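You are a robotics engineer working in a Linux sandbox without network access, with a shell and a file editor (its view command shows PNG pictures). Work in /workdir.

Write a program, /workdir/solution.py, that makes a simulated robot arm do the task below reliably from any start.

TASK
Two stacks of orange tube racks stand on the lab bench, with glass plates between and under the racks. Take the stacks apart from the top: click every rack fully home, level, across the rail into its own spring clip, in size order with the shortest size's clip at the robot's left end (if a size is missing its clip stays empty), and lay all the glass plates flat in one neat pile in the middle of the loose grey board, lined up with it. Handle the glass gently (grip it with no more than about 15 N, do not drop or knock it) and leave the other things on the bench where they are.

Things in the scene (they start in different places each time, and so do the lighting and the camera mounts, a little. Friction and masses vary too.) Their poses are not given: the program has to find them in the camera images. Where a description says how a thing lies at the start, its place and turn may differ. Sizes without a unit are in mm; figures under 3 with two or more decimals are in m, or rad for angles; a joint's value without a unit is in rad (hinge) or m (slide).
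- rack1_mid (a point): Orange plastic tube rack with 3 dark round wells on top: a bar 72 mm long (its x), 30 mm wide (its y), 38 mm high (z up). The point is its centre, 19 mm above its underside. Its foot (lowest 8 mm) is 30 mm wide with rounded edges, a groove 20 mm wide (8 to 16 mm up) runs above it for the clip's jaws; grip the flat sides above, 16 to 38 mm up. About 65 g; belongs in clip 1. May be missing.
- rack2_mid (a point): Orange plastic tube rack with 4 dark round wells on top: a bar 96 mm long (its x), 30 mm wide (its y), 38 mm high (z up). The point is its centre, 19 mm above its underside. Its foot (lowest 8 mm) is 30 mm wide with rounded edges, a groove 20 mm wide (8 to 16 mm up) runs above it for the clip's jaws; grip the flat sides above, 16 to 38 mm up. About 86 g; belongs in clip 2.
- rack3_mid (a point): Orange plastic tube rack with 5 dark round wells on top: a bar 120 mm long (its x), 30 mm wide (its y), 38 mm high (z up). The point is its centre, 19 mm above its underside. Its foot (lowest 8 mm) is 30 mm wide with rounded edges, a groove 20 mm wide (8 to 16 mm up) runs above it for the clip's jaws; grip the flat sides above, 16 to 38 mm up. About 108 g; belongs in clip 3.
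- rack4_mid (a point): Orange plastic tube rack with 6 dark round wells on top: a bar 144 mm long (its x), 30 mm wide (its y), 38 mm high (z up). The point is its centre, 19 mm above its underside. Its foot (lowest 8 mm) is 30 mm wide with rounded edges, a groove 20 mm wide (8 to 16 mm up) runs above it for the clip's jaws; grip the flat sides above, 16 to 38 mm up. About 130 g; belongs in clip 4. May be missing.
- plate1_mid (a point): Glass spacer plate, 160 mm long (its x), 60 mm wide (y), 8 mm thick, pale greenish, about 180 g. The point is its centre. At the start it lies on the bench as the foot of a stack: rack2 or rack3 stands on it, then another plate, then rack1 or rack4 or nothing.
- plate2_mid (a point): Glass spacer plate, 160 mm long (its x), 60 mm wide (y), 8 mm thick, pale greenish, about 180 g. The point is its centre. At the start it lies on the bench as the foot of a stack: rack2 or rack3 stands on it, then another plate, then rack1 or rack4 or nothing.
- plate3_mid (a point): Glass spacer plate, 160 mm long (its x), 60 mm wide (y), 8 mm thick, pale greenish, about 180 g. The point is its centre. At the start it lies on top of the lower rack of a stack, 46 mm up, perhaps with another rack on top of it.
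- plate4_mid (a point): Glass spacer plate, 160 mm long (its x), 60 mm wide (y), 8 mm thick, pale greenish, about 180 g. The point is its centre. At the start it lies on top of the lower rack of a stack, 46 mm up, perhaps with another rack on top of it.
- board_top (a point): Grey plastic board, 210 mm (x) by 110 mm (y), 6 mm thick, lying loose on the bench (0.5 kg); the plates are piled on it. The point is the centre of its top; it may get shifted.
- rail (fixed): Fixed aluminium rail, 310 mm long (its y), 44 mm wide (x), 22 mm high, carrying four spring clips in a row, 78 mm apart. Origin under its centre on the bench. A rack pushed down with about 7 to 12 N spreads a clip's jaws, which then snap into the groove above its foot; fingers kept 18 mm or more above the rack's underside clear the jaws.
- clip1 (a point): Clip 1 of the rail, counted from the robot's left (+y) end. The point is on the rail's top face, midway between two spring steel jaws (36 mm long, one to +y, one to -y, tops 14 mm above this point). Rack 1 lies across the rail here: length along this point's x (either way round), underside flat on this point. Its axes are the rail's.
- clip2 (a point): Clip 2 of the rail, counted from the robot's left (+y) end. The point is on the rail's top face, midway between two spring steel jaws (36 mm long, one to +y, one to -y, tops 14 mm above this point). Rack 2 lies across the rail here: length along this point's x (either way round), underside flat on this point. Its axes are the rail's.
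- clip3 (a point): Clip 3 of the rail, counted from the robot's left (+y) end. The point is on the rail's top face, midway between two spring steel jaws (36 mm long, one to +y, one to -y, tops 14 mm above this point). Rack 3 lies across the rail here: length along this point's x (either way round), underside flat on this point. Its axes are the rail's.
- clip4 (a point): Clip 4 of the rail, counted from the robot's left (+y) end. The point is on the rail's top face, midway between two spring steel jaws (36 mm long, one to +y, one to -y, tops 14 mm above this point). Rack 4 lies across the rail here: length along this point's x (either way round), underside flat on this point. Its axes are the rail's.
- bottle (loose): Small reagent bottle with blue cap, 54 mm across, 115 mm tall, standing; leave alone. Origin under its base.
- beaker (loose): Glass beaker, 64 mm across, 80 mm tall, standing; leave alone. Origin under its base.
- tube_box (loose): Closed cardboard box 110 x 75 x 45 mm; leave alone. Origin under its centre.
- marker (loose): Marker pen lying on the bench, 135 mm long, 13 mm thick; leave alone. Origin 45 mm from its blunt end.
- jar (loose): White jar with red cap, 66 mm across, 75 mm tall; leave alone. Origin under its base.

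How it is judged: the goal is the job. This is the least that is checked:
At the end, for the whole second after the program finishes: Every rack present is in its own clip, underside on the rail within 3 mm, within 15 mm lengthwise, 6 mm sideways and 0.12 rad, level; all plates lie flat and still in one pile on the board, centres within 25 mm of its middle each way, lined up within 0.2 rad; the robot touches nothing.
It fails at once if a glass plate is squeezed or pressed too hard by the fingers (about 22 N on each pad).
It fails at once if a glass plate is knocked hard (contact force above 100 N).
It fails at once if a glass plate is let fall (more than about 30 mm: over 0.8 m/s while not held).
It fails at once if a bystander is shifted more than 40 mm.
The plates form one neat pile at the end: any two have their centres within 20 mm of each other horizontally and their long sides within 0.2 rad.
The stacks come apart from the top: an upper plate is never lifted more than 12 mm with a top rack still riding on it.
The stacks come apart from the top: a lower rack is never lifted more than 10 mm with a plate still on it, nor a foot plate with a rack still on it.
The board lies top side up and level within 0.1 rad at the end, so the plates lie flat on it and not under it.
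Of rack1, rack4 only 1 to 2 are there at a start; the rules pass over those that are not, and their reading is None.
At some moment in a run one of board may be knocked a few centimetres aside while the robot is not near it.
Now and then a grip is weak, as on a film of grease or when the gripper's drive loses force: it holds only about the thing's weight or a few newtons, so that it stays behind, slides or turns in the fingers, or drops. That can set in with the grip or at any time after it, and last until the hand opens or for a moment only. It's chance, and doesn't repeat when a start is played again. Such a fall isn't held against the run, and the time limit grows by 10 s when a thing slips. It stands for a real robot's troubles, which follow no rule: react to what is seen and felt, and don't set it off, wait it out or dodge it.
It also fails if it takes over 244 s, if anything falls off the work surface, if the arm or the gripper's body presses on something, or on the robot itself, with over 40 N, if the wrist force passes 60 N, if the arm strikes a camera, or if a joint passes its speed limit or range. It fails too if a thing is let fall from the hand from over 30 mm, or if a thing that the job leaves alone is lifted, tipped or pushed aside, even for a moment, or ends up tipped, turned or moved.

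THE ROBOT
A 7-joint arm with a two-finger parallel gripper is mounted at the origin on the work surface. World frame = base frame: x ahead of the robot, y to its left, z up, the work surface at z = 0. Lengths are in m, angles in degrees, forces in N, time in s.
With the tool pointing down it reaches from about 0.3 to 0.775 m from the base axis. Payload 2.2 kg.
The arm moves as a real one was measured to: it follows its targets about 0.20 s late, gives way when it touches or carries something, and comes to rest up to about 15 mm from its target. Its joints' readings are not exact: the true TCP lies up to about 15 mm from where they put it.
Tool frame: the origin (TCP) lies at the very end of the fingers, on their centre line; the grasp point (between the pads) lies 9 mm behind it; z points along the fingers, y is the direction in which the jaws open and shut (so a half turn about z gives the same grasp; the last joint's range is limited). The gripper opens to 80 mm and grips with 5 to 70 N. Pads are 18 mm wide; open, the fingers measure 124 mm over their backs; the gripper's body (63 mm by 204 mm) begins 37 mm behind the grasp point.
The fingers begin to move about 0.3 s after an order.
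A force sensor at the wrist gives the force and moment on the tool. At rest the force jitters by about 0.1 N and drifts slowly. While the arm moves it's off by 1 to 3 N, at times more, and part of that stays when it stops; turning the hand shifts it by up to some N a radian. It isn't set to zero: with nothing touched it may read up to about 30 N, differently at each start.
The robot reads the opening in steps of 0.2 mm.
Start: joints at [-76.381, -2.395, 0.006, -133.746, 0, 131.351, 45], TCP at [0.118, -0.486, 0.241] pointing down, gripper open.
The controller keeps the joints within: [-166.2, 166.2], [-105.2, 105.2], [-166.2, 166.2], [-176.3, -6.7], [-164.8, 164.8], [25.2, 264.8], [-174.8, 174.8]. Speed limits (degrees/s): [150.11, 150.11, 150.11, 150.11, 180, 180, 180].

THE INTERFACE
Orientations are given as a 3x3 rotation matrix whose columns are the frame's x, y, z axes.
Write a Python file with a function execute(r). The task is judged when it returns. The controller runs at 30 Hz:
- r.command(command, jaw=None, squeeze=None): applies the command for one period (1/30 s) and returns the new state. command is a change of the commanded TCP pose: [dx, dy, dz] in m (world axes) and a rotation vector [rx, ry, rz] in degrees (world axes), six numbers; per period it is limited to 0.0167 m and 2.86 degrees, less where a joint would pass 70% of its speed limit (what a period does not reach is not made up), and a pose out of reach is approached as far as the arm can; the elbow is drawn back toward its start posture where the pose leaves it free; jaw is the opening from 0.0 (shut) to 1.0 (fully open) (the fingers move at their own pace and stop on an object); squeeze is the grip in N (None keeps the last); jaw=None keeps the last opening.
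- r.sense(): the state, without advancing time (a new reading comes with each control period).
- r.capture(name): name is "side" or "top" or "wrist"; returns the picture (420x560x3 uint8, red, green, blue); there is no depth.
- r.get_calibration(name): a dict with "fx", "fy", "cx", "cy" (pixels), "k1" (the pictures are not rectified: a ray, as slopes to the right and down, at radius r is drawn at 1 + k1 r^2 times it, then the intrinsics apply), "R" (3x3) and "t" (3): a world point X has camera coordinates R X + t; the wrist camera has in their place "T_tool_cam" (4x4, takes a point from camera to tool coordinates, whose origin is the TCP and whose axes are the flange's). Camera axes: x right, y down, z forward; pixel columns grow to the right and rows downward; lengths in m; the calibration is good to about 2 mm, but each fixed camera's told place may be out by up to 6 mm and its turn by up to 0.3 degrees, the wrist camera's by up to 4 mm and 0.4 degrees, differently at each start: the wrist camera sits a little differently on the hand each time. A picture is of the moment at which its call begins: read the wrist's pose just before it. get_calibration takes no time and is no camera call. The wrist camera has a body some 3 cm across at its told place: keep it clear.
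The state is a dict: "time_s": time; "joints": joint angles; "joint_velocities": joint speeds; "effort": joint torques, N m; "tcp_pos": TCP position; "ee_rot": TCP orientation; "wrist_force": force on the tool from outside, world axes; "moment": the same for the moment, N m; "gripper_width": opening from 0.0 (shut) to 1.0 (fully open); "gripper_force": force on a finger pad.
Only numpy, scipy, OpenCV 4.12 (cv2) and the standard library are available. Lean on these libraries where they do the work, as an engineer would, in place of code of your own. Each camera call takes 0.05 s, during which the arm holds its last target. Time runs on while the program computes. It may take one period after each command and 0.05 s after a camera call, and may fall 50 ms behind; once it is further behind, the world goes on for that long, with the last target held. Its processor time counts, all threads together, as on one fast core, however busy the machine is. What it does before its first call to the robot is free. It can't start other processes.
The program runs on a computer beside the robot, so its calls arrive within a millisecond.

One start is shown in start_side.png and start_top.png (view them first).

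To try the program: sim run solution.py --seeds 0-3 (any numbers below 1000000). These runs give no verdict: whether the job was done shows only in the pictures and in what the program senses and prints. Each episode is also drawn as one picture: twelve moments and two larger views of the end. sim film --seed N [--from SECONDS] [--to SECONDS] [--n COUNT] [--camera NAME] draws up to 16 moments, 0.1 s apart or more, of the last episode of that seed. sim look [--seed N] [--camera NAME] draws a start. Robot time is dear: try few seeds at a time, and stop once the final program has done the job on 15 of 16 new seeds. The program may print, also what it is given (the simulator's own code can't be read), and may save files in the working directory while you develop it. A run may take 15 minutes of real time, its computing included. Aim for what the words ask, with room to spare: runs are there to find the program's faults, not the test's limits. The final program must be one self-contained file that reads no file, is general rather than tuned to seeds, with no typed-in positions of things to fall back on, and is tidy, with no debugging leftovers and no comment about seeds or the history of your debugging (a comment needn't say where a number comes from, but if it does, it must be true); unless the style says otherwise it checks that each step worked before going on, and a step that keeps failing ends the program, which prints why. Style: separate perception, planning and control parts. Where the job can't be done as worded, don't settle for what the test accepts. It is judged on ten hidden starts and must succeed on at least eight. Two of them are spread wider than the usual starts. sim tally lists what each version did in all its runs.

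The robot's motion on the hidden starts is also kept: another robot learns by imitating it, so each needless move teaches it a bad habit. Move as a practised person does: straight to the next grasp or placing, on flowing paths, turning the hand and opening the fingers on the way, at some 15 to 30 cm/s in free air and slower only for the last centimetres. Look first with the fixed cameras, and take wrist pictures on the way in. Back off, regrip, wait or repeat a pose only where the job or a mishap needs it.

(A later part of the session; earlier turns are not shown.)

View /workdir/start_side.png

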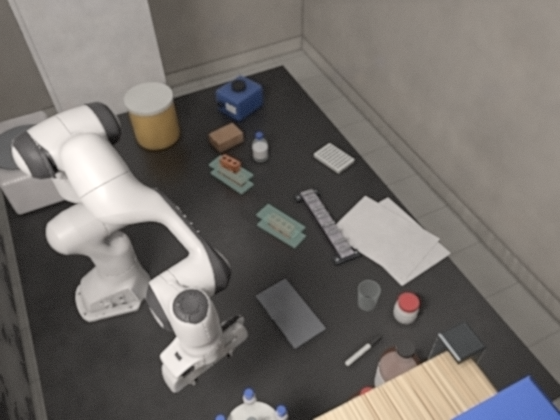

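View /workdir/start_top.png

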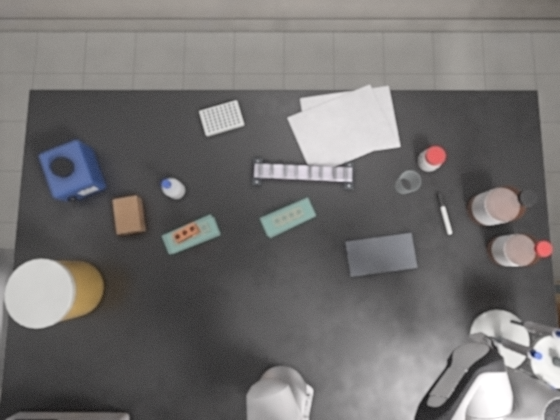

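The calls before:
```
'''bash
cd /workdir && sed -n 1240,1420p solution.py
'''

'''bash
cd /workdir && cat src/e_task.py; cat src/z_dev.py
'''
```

```text

# ======================================================================== control

class Arm:
    """Follows the reference path with the calibrated tool pose, works the gripper and feels for contact."""

    PERIOD, LAG = 1 / 30, 0.105
    KP, KI, KD = 0.75, np.repeat([2.8, 6.0], 3), np.repeat([0.085, 0.055], 3)
    WINDUP = np.repeat([0.015, 0.08], 3)
    # The arm's own servo as spring, damper and mass, each with a part in the joints and a part at the tool.
    SPRING = ([66, 47, 90, 11, 69, 64, 7.3], np.repeat([307, 9.5], 3))
    DAMPER = ([9.4, 9.4, 11, 3.5, 9, 7.6, 1], np.repeat([24.6, 1.3], 3))
    MASS = ([0.23, 0.52, 0.23, 0.29, 0.08, 0.08, 0.08], np.repeat([4.1, 0], 3))
    FRICTION = np.array([0.58, 0.9, 0.52, 0.56, 1.0, 1.0, 0.18])

    def __init__(self, robot, tracker):
        self.robot, self.tracker = robot, tracker
        self.state = robot.sense()
        self.target = frame(self.state["tcp_pos"])
        self.target[:3, :3] = self.state["ee_rot"]
        self.base, self.moves = hand_coordinates(self.target, wrist_yaw(self.target)[0]), []
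        self.offsets, self.integral, self.push = tracker.offsets, np.zeros(6), 0.0
        self.opening, self.squeeze, self.holding = FULL_OPENING, None, None
        self.forces = deque([self.state["wrist_force"]] * 2, maxlen=15)

    time = property(lambda self: self.state["time_s"])
    joints = property(lambda self: np.radians(self.state["joints"]))
    rates = property(lambda self: np.radians(self.state["joint_velocities"]))
    width = property(lambda self: self.state["gripper_width"] * FULL_OPENING)
    pose = property(lambda self: self.tracker.tool(self.joints))
    goal = property(lambda self: self.base + sum(m.change for m in self.moves))
    arrival = property(lambda self: max([m.end for m in self.moves], default=self.time - self.LAG))
    grip_is_weak = property(lambda self: self.state["gripper_force"] < 0.6 * self.squeeze)

    def sense(self):
        self.state = self.robot.sense()
        return self.time

    def reference(self, t):
        return self.base + sum(m.change * m.progress(t) for m in self.moves)

    def error(self):
        """From the tool to the end of the path."""
        return gap(hand_pose(self.goal), self.pose)

    def steer(self, goal, speed=0.1, ramp=0.17):
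        """Bend the rest of the path so that it ends at goal."""
        self.moves.append(Move.paced(goal - self.goal, self.sense(), speed, ramp))

    def brake(self, ramp=0.3):
        """Drop the rest of the path and run out smoothly."""
        now = self.sense()
        here = self.reference(now)
        run_out = (here - self.reference(now - 0.01)) / 0.01 * ramp
        self.base, self.moves = here - run_out / 2, [Move(run_out, now - ramp, ramp, ramp)]

    def yield_to_contact(self, relaxed):
        """Stay at the place reached and stop pushing; relaxed is the integral from before the contact."""
        self.base, self.moves = self.reference(self.time), []
        self.base[:3], self.integral[:3], self.push = self.pose[:3, 3], relaxed[:3], 0.0

    def path_at(self, t, dt=0.03):
        """Pose, speed and acceleration of the reference."""
        before, pose, after = (hand_pose(self.reference(t + k * dt)) for k in (-1, 0, 1))
        coming, going = gap(pose, before) / dt, gap(after, pose) / dt
        return pose, (coming + going) / 2, (going - coming) / dt

    def lead(self, J, rates, speed, acceleration, error):
        """How far the target must lead the tool for the arm's servo to produce a motion and the push."""
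        spring, damper, mass = (np.diag(joint) + J.T @ (tool[:, None] * J)
                                for joint, tool in (self.SPRING, self.DAMPER, self.MASS))
        inverse = np.linalg.pinv(J)
        wanted = rates + inverse @ (speed - J @ rates)
        friction = self.FRICTION * np.tanh((wanted + 1.6 * inverse @ error) / 0.024)
        return J @ np.linalg.solve(spring, damper @ wanted + mass @ inverse @ acceleration + friction - self.push * J[2])

    def recalibrate(self):
        """Take over the tracker's joint offsets without a jolt: the path shifts along, then eases back."""
        if self.offsets is not self.tracker.offsets:
            before = hand_coordinates(kinematics(self.joints + self.offsets)[0], 0)
            jump = hand_coordinates(self.pose, before[3]) - before
            self.offsets, self.base = self.tracker.offsets, self.base + jump
            self.moves.append(Move.paced(-jump, self.time, 0.06, 0.15))

    def step(self):
        now = self.sense()
        self.base = self.base + sum(m.change for m in self.moves if m.end < now - 2 * self.LAG)
        self.moves = [m for m in self.moves if m.end >= now - 2 * self.LAG]
        self.recalibrate()
        pose, jacobian = kinematics(self.joints + self.offsets)
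        rates = self.rates
        due, due_speed, _ = self.path_at(now - self.LAG)
        ahead, speed, acceleration = self.path_at(now)
        error = gap(due, pose)
        self.integral += self.KI * self.PERIOD * np.clip(error, -self.WINDUP, self.WINDUP)
        feedback = self.KP * error + self.integral + self.KD * (due_speed - jacobian @ rates)
        misreading = gap(kinematics(self.joints)[0], pose)
        change = gap(moved(ahead, misreading + feedback + self.lead(jacobian, rates, speed, acceleration, error)),
                     self.target)
        change[:3] /= max(1, np.linalg.norm(change[:3]) / 0.0165)
        change[3:] /= max(1, np.linalg.norm(change[3:]) / 0.049)
        self.target = moved(self.target, change)
        self.state = self.robot.command(np.r_[change[:3], np.degrees(change[3:])],
                                        jaw=self.opening / FULL_OPENING, squeeze=self.squeeze)
        self.forces.append(self.state["wrist_force"])
        if self.holding and self.width < self.holding.size[1] - 0.004:
            raise Mishap(f"{self.holding} slipped out of the fingers")

    def wait(self, done, timeout):
        """Keep following the path until done() is true; tells whether it became so in time."""
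        deadline = self.time + timeout
        while not done():
            if self.time > deadline:
                return False
            self.step()
        return True

    def finish(self):
        self.wait(lambda: False, self.arrival + self.LAG - self.time)

    def settle(self):
        """Follow the path to its end and wait until the tool is really there."""
        self.finish()
        self.wait(lambda: np.all(np.abs(self.error()) < np.repeat([0.002, 0.012], 3)), 3.0)

    def touch_gauge(self):
        """A function that gives the upward force on the tool, counted from now."""
        zero = np.median(self.forces, axis=0)[2]
        return lambda: (self.forces[-1][2] + self.forces[-2][2]) / 2 - zero

    def lower(self, goal, speed):
        """Go down to goal, expecting to touch nothing; returns as the tool comes close."""
        gauge, relaxed = self.touch_gauge(), self.integral.copy()
        self.steer(goal, speed, 0.35)
        self.wait(lambda: gauge() > 7 or np.linalg.norm(self.error()[:3]) < 0.004, self.arrival - self.time + 1.0)
        if gauge() > 7:
            self.yield_to_contact(relaxed)
            raise Mishap("the hand met something on its way down")

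    def press(self, z, speed, enough, limit, rate):
        """Go down to height z and press until the force reaches enough there, or limit anywhere.

        The push builds up at the given rate. Once there is contact, the hand gives way sideways.
        """
        gauge, relaxed = self.touch_gauge(), self.integral.copy()
        self.steer(np.r_[self.goal[:2], z - 0.0005, self.goal[3:]], speed, 0.25)
        end = self.arrival
        while self.time < end + 1.0 and self.pose[2, 3] > z - 0.004 \
                and gauge() < (enough if self.pose[2, 3] < z + 0.002 else limit):
            self.push = np.clip(rate * (self.time - end + 0.15), 0, limit + 3)
            if gauge() < 2:
                relaxed[:2] = self.integral[:2]
            self.integral[:2] = relaxed[:2]
            self.step()
        self.yield_to_contact(relaxed)

    def grip(self, thing, squeeze):
        self.opening, self.squeeze = 0.0, squeeze
        widths = deque(maxlen=3)

        def closed():
            widths.append(self.width)
            settled = len(widths) == 3 and np.ptp(widths) < 0.0003 and self.width < thing.size[1] + 0.003
            return self.width < thing.size[1] - 0.004 or settled and not self.grip_is_weak

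        if not self.wait(closed, 1.1) or self.width < thing.size[1] - 0.003:
            raise Mishap(f"no firm grip on {thing} ({self.width * 1000:.0f} mm, {self.state['gripper_force']:.0f} N)")
        self.holding = thing

    def open(self, opening):
        """Order the fingers to open; returns a test of whether they are well on their way."""
        self.holding, self.opening = None, min(opening, FULL_OPENING)
        clear = min(self.width + 0.003, self.opening - 0.001)
        self.step()
        return lambda: self.width > clear


# ======================================================================== the task

SQUEEZE = {"rack": 45.0, "plate": 12.5}
PRESS = {"rack": (10, 25, 30), "plate": (2, 5, 14)}  # enough, limit and rate for Arm.press
```

```text

# ======================================================================== the task

SQUEEZE = {"rack": 45.0, "plate": 12.5}
PRESS = {"rack": (10, 25, 30), "plate": (2, 5, 14)}  # enough, limit and rate for Arm.press
KNOCK = 0.015  # a shift of the board that is no mere error of the survey


class Job:
    def __init__(self, robot):
        self.robot = robot
        self.cal = {name: robot.get_calibration(name) for name in ("top", "side", "wrist")}
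        self.tracker = Tracker(self.cal["wrist"])
        self.eyes = Eyes(self.tracker)
        self.arm = Arm(robot, self.tracker)
        views = self.fixed_views()
        rail, board, stacks = survey_rail(views[0]), survey_board(views), survey_stacks(views)
        self.scene = Scene(rail, board, stacks, survey_bystanders(views, [rail, board] + [s[0] for s in stacks]))
        for thing in (rail, board):
            self.tracker.put(thing, thing.pose, SURVEYED)
        self.taken_from = None
        self.eyes.see_fingers(self.picture(), self.arm.width)

    # ------------------------------------------------------------ looking

    def fixed_views(self):
        return [View(self.robot.capture(name), self.cal[name]) for name in ("top", "side")]

    def picture(self):
        self.arm.sense()
        return self.tracker.view(self.robot.capture("wrist"), self.arm.joints, self.arm.rates)

    def focus(self, view, thing):
        """Mask the fingers and whatever stands higher than the thing; a held plate is looked through."""
        tool, held = self.tracker.tool(view.joints), self.arm.holding
        level = self.tracker.world_pose(thing, view.joints)[2, 3] + 0.004
        boxes = [apply(t.pose, corners(t.size)) for t in self.scene.things() if t is not thing]
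        solids = [apply(tool, solid) for solid in finger_solids(self.arm.width)]
        glass = []
        if held and held is not thing:
            (glass if held.kind == "plate" else solids).append(apply(tool @ held.pose, corners(held.size)))
        view.hide(solids + [box for box in boxes if box[:, 2].max() > level], glass)
        return view

    def in_view(self, pose, points, margin):
        """Which of a frame's points the wrist camera would show now."""
        camera = apply(relative(self.arm.pose @ self.tracker.mount, pose), points)
        cal = self.cal["wrist"]
        reach = np.array([(cal["cx"] - margin) / cal["fx"], (cal["cy"] - margin) / cal["fy"]])
        return np.all(np.abs(camera[:, :2]) < reach * camera[:, 2:], axis=1)

    def see_loose(self, view, thing):
        self.focus(view, thing)
        if thing.kind == "rack":
            return self.eyes.see_rack(view, thing, self.scene.numbers(thing))
        return self.eyes.see_flat(view, thing, 0.03, 40)

    def see_close(self, view, thing):
        self.focus(view, thing)
        return (self.eyes.see_rack_close if thing.kind == "rack" else self.eyes.see_plate_close)(view, thing)

    def see_rail(self, view):
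        seen = self.eyes.see_rail(self.focus(view, self.scene.rail), self.scene.rail)
        self.scene.realign()
        return seen

    def see_board(self, view, span=0.08):
        """The board, which may have been knocked by up to span."""
        board, before = self.scene.board, self.scene.board.pose
        seen = self.eyes.see_flat(self.focus(view, board), board, span, 20)
        self.follow_board(before)
        return seen

    def glance_at_board(self):
        """Learn from the top camera whether the board has been knocked aside, unless the arm hides it."""
        board, before = self.scene.board, self.scene.board.pose
        score, pose = search_board(View(self.robot.capture("top"), self.cal["top"]), before, 0.1)
        if score > 0.8 and np.linalg.norm(gap(pose, before)[:2]) > KNOCK:
            self.tracker.put(board, frame((*pose[:2, 3], BOARD[2]), yaw_of(pose)), SURVEYED)
            self.follow_board(before)

    def follow_board(self, before):
        """The pile rides along when the board moves."""
        board = self.scene.board
        shift = np.linalg.norm(gap(board.pose, before)[:2])
        if shift > KNOCK:
            print(f"{self.arm.time:.1f} s: the board has been knocked {shift * 1000:.0f} mm aside")
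        if shift > 0.003:
            for plate in self.scene.pile:
                self.tracker.put(plate, board.pose @ relative(before, plate.pose), SETTLED)

    def see_pile(self, view):
        """Where the pile has slid to on a knocked board; the next plates follow it part or all of the way."""
        scene = self.scene
        if not scene.pile or scene.pile[-1].sightings:
            return
        top = scene.pile[-1]
        pile = Thing("plate", PLATE * [1, 1, len(scene.pile)], top.pose)
        self.tracker.put(pile, top.pose, SURVEYED)
        if self.eyes.see_flat(self.focus(view, pile), pile, 0.021, 5):
            top.sightings += 1
            scene.pile_offset = np.clip(relative(scene.board.pose, pile.pose)[:2, 3], -0.012, 0.012)
            print("pile slid", relative(scene.board.pose, pile.pose)[:2, 3] * 1000)  #DEV

    # ------------------------------------------------------------ moving

    def set_off(self, goal, lowest, opening):
        """Start along a clear route to goal; returns its rise and its descent."""
        arm, held = self.arm, self.arm.holding
        points = hand_points(opening)
        if held:
            points = np.vstack([points, apply(held.pose, underside(held.size))])
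        rise, across, descent = plan_route(arm.goal, goal, points, self.scene.obstacles(), lowest, arm.sense())
        arm.moves += [rise, across, descent]
        return rise, descent

    def travel(self, goal, lowest, opening, watch, ready):
        """Fly to goal(), steering by the pictures that watch takes on the way.

        Returns once ready, just before the end of the path, so that the next stroke flows on from it.
        """
        arm = self.arm
        rise, descent = self.set_off(goal(), lowest, opening)
        start, next_look = arm.pose[:3, 3], 0.0
        while arm.time < descent.end + 1.0:
            arm.step()
            if not arm.holding and arm.time > rise.start + 0.2:
                arm.opening = opening
            if arm.holding and arm.grip_is_weak and np.linalg.norm(arm.pose[:3, 3] - start) < 0.004:
                raise Mishap(f"the grip on {arm.holding} is weak")
            if arm.time > next_look and watch(arm.time > descent.end):
                next_look = arm.time + 0.2
                if np.linalg.norm((goal() - arm.goal)[:2]) > 0.02:
                    arm.brake()
                    descent = self.set_off(goal(), 0, opening)[1]
                elif np.abs(goal() - arm.goal).max() > 0.0003:
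                    arm.steer(goal())
            if arm.time > max(descent.end - 0.3, arm.arrival - 0.3) and ready():
                return

    # ------------------------------------------------------------ the steps

    def approach(self, thing, stack, grasp):
        """Bring the open hand above a thing, measuring it on the way in."""
        arm, scene = self.arm, self.scene
        self.tracker.put(thing, thing.pose, FALLEN * [1, 1, 0.3, 0.1, 0.3, 1] if thing.mishaps else LOOSE)
        seen_from = np.inf

        def look_beneath(view):
            below = stack[-2]
            if len(stack) == 3 and not below.number:
                self.eyes.peek(view, below, scene.numbers(below))
            elif len(stack) == 2:
                self.tracker.put(below, below.pose, LOOSE)
                self.see_loose(view, below)

        def watch(late):
            nonlocal seen_from
            distance = np.linalg.norm(arm.error()[:2])
            if distance < min(0.10, 0.5 * seen_from) and seen_from > 0.02 and \
                    (late or self.in_view(thing.pose, 0.9 * corners(thing.size)[:4], 10).all()):
                view = self.picture()
                if self.see_loose(view, thing):
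                    seen_from = np.linalg.norm(gap(hand_pose(grasp()), arm.pose)[:2])
                    if seen_from < 0.04 and len(stack) > 1:
                        look_beneath(view)
                if self.eyes.fingers.sightings < 12 and abs(arm.width - OPENING[thing.kind]) < 0.0005:
                    view.hide([])
                    self.eyes.see_fingers(view, arm.width)
                return True
            if scene.rail.sightings < 2 and distance > 0.1 and self.in_view(scene.rail.pose, BOLTS, 40).sum() >= 2:
                self.see_rail(self.picture())
                return True
            return False

        hover = vertical(GRIP_DEPTH[thing.kind] + 0.032)
        self.travel(lambda: grasp() + hover, thing.pose[2, 3] + 0.075, OPENING[thing.kind], watch, lambda: seen_from < 0.04)
        if not thing.sightings:
            raise Mishap(f"{thing} is not where it was expected")

    def pick(self, thing, step):
        arm, stack = self.arm, self.scene.stacks[step.stack]
        tool = grasp_frame(thing.kind, step.grasp, step.pick_turned)
        yaw = wrist_yaw(thing.pose @ tool)[0]

        def grasp():
            return hand_coordinates(thing.pose @ tool, yaw)

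        between_fingers = np.all(np.abs(grasp() - arm.goal) < (0.006, 0.006, 0.016, 0.1, 0.2, 0.1))
        if not (thing.sightings and between_fingers):
            self.approach(thing, stack, grasp)
        arm.lower(grasp(), 0.07)
        arm.grip(thing, SQUEEZE[thing.kind])
        self.taken_from = (stack, thing.pose, arm.goal)
        along, _, depth, _, lean, _ = hand_coordinates(relative(thing.pose, arm.pose), 0)
        centred = hand_pose(np.array([along, 0, depth, np.pi * step.pick_turned, lean, 0]))
        self.tracker.put(thing, np.linalg.inv(centred), GRIPPED, held=True)
        stack.pop()

    def set_aside(self, thing, step):
        """Draw the held plate along the bench, or stand the held rack on it, and let go; returns the next step."""
        arm, scene = self.arm, self.scene
        goal = arm.goal + np.r_[step.aside, 0, 0, 0]
        if thing.kind == "plate":
            arm.steer(goal, 0.1, 0.4)
            arm.finish()
        else:
            self.set_down(goal)
        opened = arm.open(OPENING[thing.kind])
        self.tracker.put(thing, arm.pose @ thing.pose, SETTLED)
        scene.stacks.append([thing])
        thing.set_downs += 1
        if thing.set_downs == TRIES:
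            raise Failure(f"{thing} could not be moved into the clear")
        arm.wait(opened, 1.0)
        if not self.see_close(self.picture(), thing):
            raise Mishap(f"{thing} did not come along")
        return plan_step(scene, arm.goal)

    def set_down(self, goal):
        """Carry the held thing to the hand coordinates goal, where it should meet what it is to rest on."""
        arm = self.arm
        self.set_off(goal + vertical(0.012), 0, arm.width)
        arm.settle()
        arm.press(goal[2], 0.025, *PRESS["plate"])

    def place(self, thing, step):
        """Carry the held thing to its place and press it home."""
        arm, scene = self.arm, self.scene
        is_rack = thing.kind == "rack"
        turn = TURNS[step.pick_turned != step.place_turned]
        seen_from, checks_left = np.inf, 2

        def seat():
            return scene.destinations(thing, len(scene.pile))[0] @ turn

        def home():
            return hand_coordinates(seat() @ np.linalg.inv(thing.pose), yaw)

        def watch(late):
            nonlocal seen_from, checks_left
            distance = np.linalg.norm(arm.error()[:2])
            last = distance < 0.015 and abs(arm.error()[2]) < 0.035
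            if not (distance < min(0.11, 0.5 * seen_from) and seen_from > 0.03 or last and checks_left):
                return False
            view = self.picture()
            if self.see_rail(view) if is_rack else self.see_board(view, 0.08 * (seen_from == np.inf)):
                seen_from = distance
                if not is_rack:
                    self.see_pile(view)
                    check_room()
            self.tracker.put(thing, thing.pose, GRIPPED, held=True)
            in_hand = self.see_close(view, thing)
            if last:
                checks_left = 0 if in_hand else max(checks_left - 1, 0)
            return True

        def check_room():
            knocked = np.linalg.norm(gap(scene.board.pose, planned_board)[:2]) > KNOCK
            hand = apply(hand_pose(home()), hand_points(thing.size[1] + RELEASE_ROOM))
            if knocked and clearance(hand, scene.obstacles(but=[scene.board, *scene.pile])) < LEAST_CLEARANCE:
                raise Mishap("the knocked board calls for another grasp")

        def located():
            return self.tracker.spread(scene.rail, arm.joints)[:2].max() < 0.0012 if is_rack else seen_from < np.inf or not far

        def ready():
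            return located() and not checks_left and np.linalg.norm(arm.error()[:2]) < 0.0025

        yaw, planned_board = wrist_yaw(seat() @ np.linalg.inv(thing.pose))[0], scene.board.pose
        if not is_rack:
            self.glance_at_board()
            check_room()
        hover = vertical(JAW_HEIGHT + 0.010 if is_rack else 0.014)
        far = np.linalg.norm((home() - arm.goal)[:2]) > 0.02
        self.travel(lambda: home() + hover, home()[2] + 0.07 * far, thing.size[1], watch, ready)
        print("   ", located(), "%.3f" % seen_from, np.round(step.grasp, 2), step[2:4], round(step.room * 1000), round(step.cost))  #DEV
        if not located():
            self.look_around(lambda view: self.see_rail(view) if is_rack else self.see_board(view),
                             (scene.rail if is_rack else scene.board).pose[:2, 3], f"the place of {thing}")
            self.travel(lambda: home() + hover, 0, thing.size[1], watch, ready)
        arm.press(home()[2], 0.025, *PRESS[thing.kind])
        return seat()

    def release(self, thing, seat):
        """Let go and check that the thing is in its place; returns the next step."""
        arm, scene = self.arm, self.scene
        opened = arm.open(thing.size[1] + RELEASE_ROOM)
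        self.tracker.put(thing, arm.pose @ thing.pose, SETTLED)
        touch = gap(relative(seat, thing.pose), np.eye(4))  #DEV
        done = scene.clipped if thing.kind == "rack" else scene.pile
        done.append(thing)
        if thing.kind == "rack":
            self.glance_at_board()
        following = plan_step(scene, arm.goal)
        arm.wait(opened, 1.0)
        seen = self.see_close(self.picture(), thing)
        if not seen:
            self.tracker.put(thing, thing.pose, 3 * SETTLED)
            seen = self.look_around(lambda view: self.see_loose(view, thing), thing.pose[:2, 3])
        print(thing, round(arm.time, 1), seen, (touch * 1000).round(1), (misplacement(thing, seat) * 1000).round(1))  #DEV
        if not (seen and in_place(thing, seat)):
            done.pop()
            scene.stacks.append([thing])
            raise Mishap(f"{thing} is not properly in its place")
        thing.mishaps = 0
        return following

    # ------------------------------------------------------------ mishaps

    def look_around(self, see, spot, needed=None):
        """Look at a spot from above, from several sides, until see succeeds."""
        arm = self.arm
        for offset in ((0, 0), (-0.06, 0.05), (-0.06, -0.05), (0.05, 0)):
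            goal = np.r_[spot, 0.17, arm.goal[3], 0, 0]
            goal[:2] += apply(frame((0, 0, 0), goal[3]), (*offset, 0))[:2]
            goal[:2] *= np.clip(np.hypot(*goal[:2]), 0.33, 0.72) / np.hypot(*goal[:2])
            goal[3] = wrist_yaw(hand_pose(goal))[1] + np.clip(goal[3] - wrist_yaw(hand_pose(goal))[1], -2.6, 2.6)
            self.set_off(goal, 0, FULL_OPENING)
            arm.finish()
            if see(self.picture()):
                return True
        if needed:
            raise Failure(f"{needed} cannot be seen")
        return False

    def find(self, thing, spot):
        """Search around a spot for a thing that has gone astray, and put it back on the list of work."""
        scene = self.scene
        for stack in scene.stacks:
            if thing in stack:
                stack.remove(thing)
        alike = [t for t in scene.things() if t.kind == thing.kind]
        boxes = [apply(t.pose, corners(t.size)) for t in alike]
        toppled = Thing("toppled rack", thing.size[[0, 2, 1]], thing.pose)

        def see(view):
            fingers = [apply(self.arm.pose, solid) for solid in finger_solids(self.arm.width)]
            if thing.kind == "rack":
                view.hide(fingers + boxes)
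                self.tracker.put(thing, frame((*spot, RACK_HEIGHT)), FALLEN)
                return self.eyes.see_rack(view, thing, scene.numbers(thing), span=0.25) \
                    or self.eyes.see_toppled_rack(view, toppled, spot)
            for glass in (boxes, []):
                view.hide(fingers, glass)
                if self.eyes.see_fallen_plate(view, thing, spot, alike):
                    return True
            return False

        for _ in range(TRIES):
            self.look_around(see, spot, str(thing))
            if thing.sightings:
                scene.stacks.append([thing])
                print("found", thing, thing.pose[:3, 3].round(3), round(tilt_of(thing.pose), 2))  #DEV
                return
            print(f"{self.arm.time:.1f} s: {thing} lies on its side")
            spot = self.right(toppled)
        raise Failure(f"{thing} could not be put on its foot")

    def right(self, toppled):
        """Try to put a toppled rack on its foot; returns the spot at which to look for it."""
        arm, stacks = self.arm, self.scene.stacks
        for thing, *tools in plan_righting(self.scene, toppled):
            grip, let_go = (hand_coordinates(T, wrist_yaw(T)[0]) for T in tools)
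            stacks.append([thing])
            self.set_off(grip + vertical(0.035), 0, FULL_OPENING)
            stacks.pop()
            arm.open(thing.size[1] + RIGHTING_ROOM)
            arm.settle()
            try:
                arm.lower(grip, 0.05)
                arm.grip(thing, SQUEEZE["rack"])
                self.tracker.put(thing, relative(arm.pose, thing.pose), GRIPPED, held=True)
                self.set_down(let_go)
            except Mishap as trouble:
                print(f"{arm.time:.1f} s: {trouble}")
                arm.brake()
                arm.wait(arm.open(FULL_OPENING), 1.0)
                break
            arm.wait(arm.open(thing.size[1] + RIGHTING_ROOM), 1.0)
        return apply(arm.pose, (0.04, 0, 0))[:2]

    def recover(self, thing):
        """Get from a mishap back to an open hand and a known place for the thing."""
        arm = self.arm
        arm.brake()
        if not thing.held:
            arm.wait(arm.open(OPENING[thing.kind]), 1.0)
            if not thing.sightings:
                self.find(thing, thing.pose[:2, 3])
            elif thing.mishaps > 1:
                thing.sightings = 0
            return
        stack, pose, hand = self.taken_from
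        spot, still_held = arm.pose[:2, 3], arm.width > thing.size[1] - 0.002
        if still_held and np.linalg.norm((arm.goal - hand)[:3]) > 0.03:
            with suppress(Mishap):
                self.set_down(hand)
            spot, still_held = arm.pose[:2, 3], arm.width > thing.size[1] - 0.002
        elif still_held:
            arm.steer(hand, 0.05)
        arm.wait(arm.open(OPENING[thing.kind]), 1.0)
        if np.linalg.norm(spot - hand[:2]) > 0.03:
            self.find(thing, spot)
            return
        stack.append(thing)
        self.tracker.put(thing, pose, SETTLED)
        if still_held:
            self.see_close(self.picture(), thing)

    # ------------------------------------------------------------ the whole job

    def check_racks(self):
        """Put any rack that is no longer in its clip back on the list of work."""
        scene, views = self.scene, self.fixed_views()
        for rack in list(scene.clipped):
            if not survey_confirms(views, rack):
                scene.clipped.remove(rack)
                self.find(rack, rack.pose[:2, 3])
                if in_place(rack, scene.seat(rack.number)):
                    scene.clipped += scene.stacks.pop()
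                else:
                    print(f"{self.arm.time:.1f} s: {rack} is no longer in its clip")

    def check_pile(self):
        """Make sure that the pile stands in the middle of the board."""
        scene = self.scene
        view, top = self.picture(), scene.pile[-1]
        self.tracker.put(top, top.pose, LOOSE)
        if not (self.see_board(view) and self.see_loose(view, top)):
            raise Failure("the finished pile could not be checked")
        print("pile", (misplacement(top, scene.board.pose) * 1000).round(1))  #DEV
        if np.abs(misplacement(top, scene.board.pose)[:2]).max() > 0.018:
            raise Failure("the pile is off the middle of the board")

    def work(self):
        """Move everything that is on the list of work, then rise clear."""
        step = plan_step(self.scene, self.arm.goal)
        while step:
            thing = self.scene.stacks[step.stack][-1]
            try:
                self.pick(thing, step)
                if step.aside is None:
                    step = self.release(thing, self.place(thing, step))
                else:
                    step = self.set_aside(thing, step)
            except Mishap as trouble:
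                print(f"{self.arm.time:.1f} s: {trouble}")
                thing.mishaps += 1
                if thing.mishaps == TRIES:
                    raise Failure(f"{thing} failed {TRIES} times; last, {trouble}") from None
                self.recover(thing)
                step = plan_step(self.scene, self.arm.goal)
        self.arm.steer(self.arm.goal + vertical(0.08), 0.2, 0.35)
        self.arm.finish()

    def run(self):
        self.work()
        self.check_pile()
        for _ in range(TRIES):
            self.check_racks()
            if not any(self.scene.stacks):
                return
            self.work()
        raise Failure("the racks do not stay in their clips")


def execute(r):
    try:
        job = Job(r)
        job.run()
        print(f"Done after {job.arm.time:.0f} s.")
    except Failure as reason:
        print(f"Stopped: {reason}.")

import pickle as _pk, time as _tm, os as _os
np.set_printoptions(suppress=True, linewidth=200)
_execute = execute
_L = dict(steps=[], pics=[], ev=[])
def _plain(x): return {k: v for k, v in vars(x).items() if k != 'slots'} if isinstance(x, (Thing, Tracker)) else x
def _wrap(cls, name):
    f = getattr(cls, name)
    def g(self, *a, **k):
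        snap = _pk.dumps((_plain(self.tracker), [_plain(x) for x in a[1:]], self.tracker.slots.get(a[1]) if isinstance(a[1], Thing) else None, a[0].joints, a[0].pose))
        t0 = _tm.process_time(); out = f(self, *a, **k)
        th = [x for x in a if isinstance(x, Thing)]
        tr = self.tracker
        _L['ev'].append((len(_L['pics']) - 1, _L['pics'][-1][0]['time_s'], name, str(th[0]) if th else '', out if out is None else bool(out), _tm.process_time() - t0,
            [(str(t), tr.world_pose(t, a[0].joints), t.size) for t in th], a[0].pose.copy(), tr.offsets.copy(), gap(tr.mount, tr.cal['T_tool_cam']), np.packbits(a[0].clear > .5), snap))
        return out
    setattr(cls, name, g)
for _n in [n for n in dir(Eyes) if n.startswith('see_') or n == 'peek']: _wrap(Eyes, _n)
_step = Arm.step
def _logstep(self):
    _L['steps'].append((self.time, self.reference(self.time - self.LAG), self.pose, self.state, self.integral.copy(), self.target.copy()))
    _step(self)
Arm.step = _logstep
class _Proxy:
    def __init__(s, r): s.r = r
    def __getattr__(s, n): return getattr(s.r, n)
    def capture(s, n):
        st = s.r.sense(); im = s.r.capture(n); _L['pics'].append((st, n, im)); return im
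    def command(s, c, jaw=None, squeeze=None):
        jaw, squeeze = _fault(s.r.sense(), jaw, squeeze)
        return s.r.command(c, jaw=jaw, squeeze=squeeze)
def _fault(st, jaw, squeeze): return jaw, squeeze
#FAULT
def execute(r):
    _L['cal'] = {n: r.get_calibration(n) for n in ('top', 'side', 'wrist')}
    try: _execute(_Proxy(r))
    finally:
        for n in ('top', 'side', 'wrist'): _L['end_' + n] = r.capture(n)
        _L['pics'] = [(a, b, cv2.imencode('.png', c)[1]) for a, b, c in _L['pics']]
        _pk.dump(_L, open('/workdir/data/run_%.3f.pkl' % _L['cal']['top']['t'][0], 'wb'))
```

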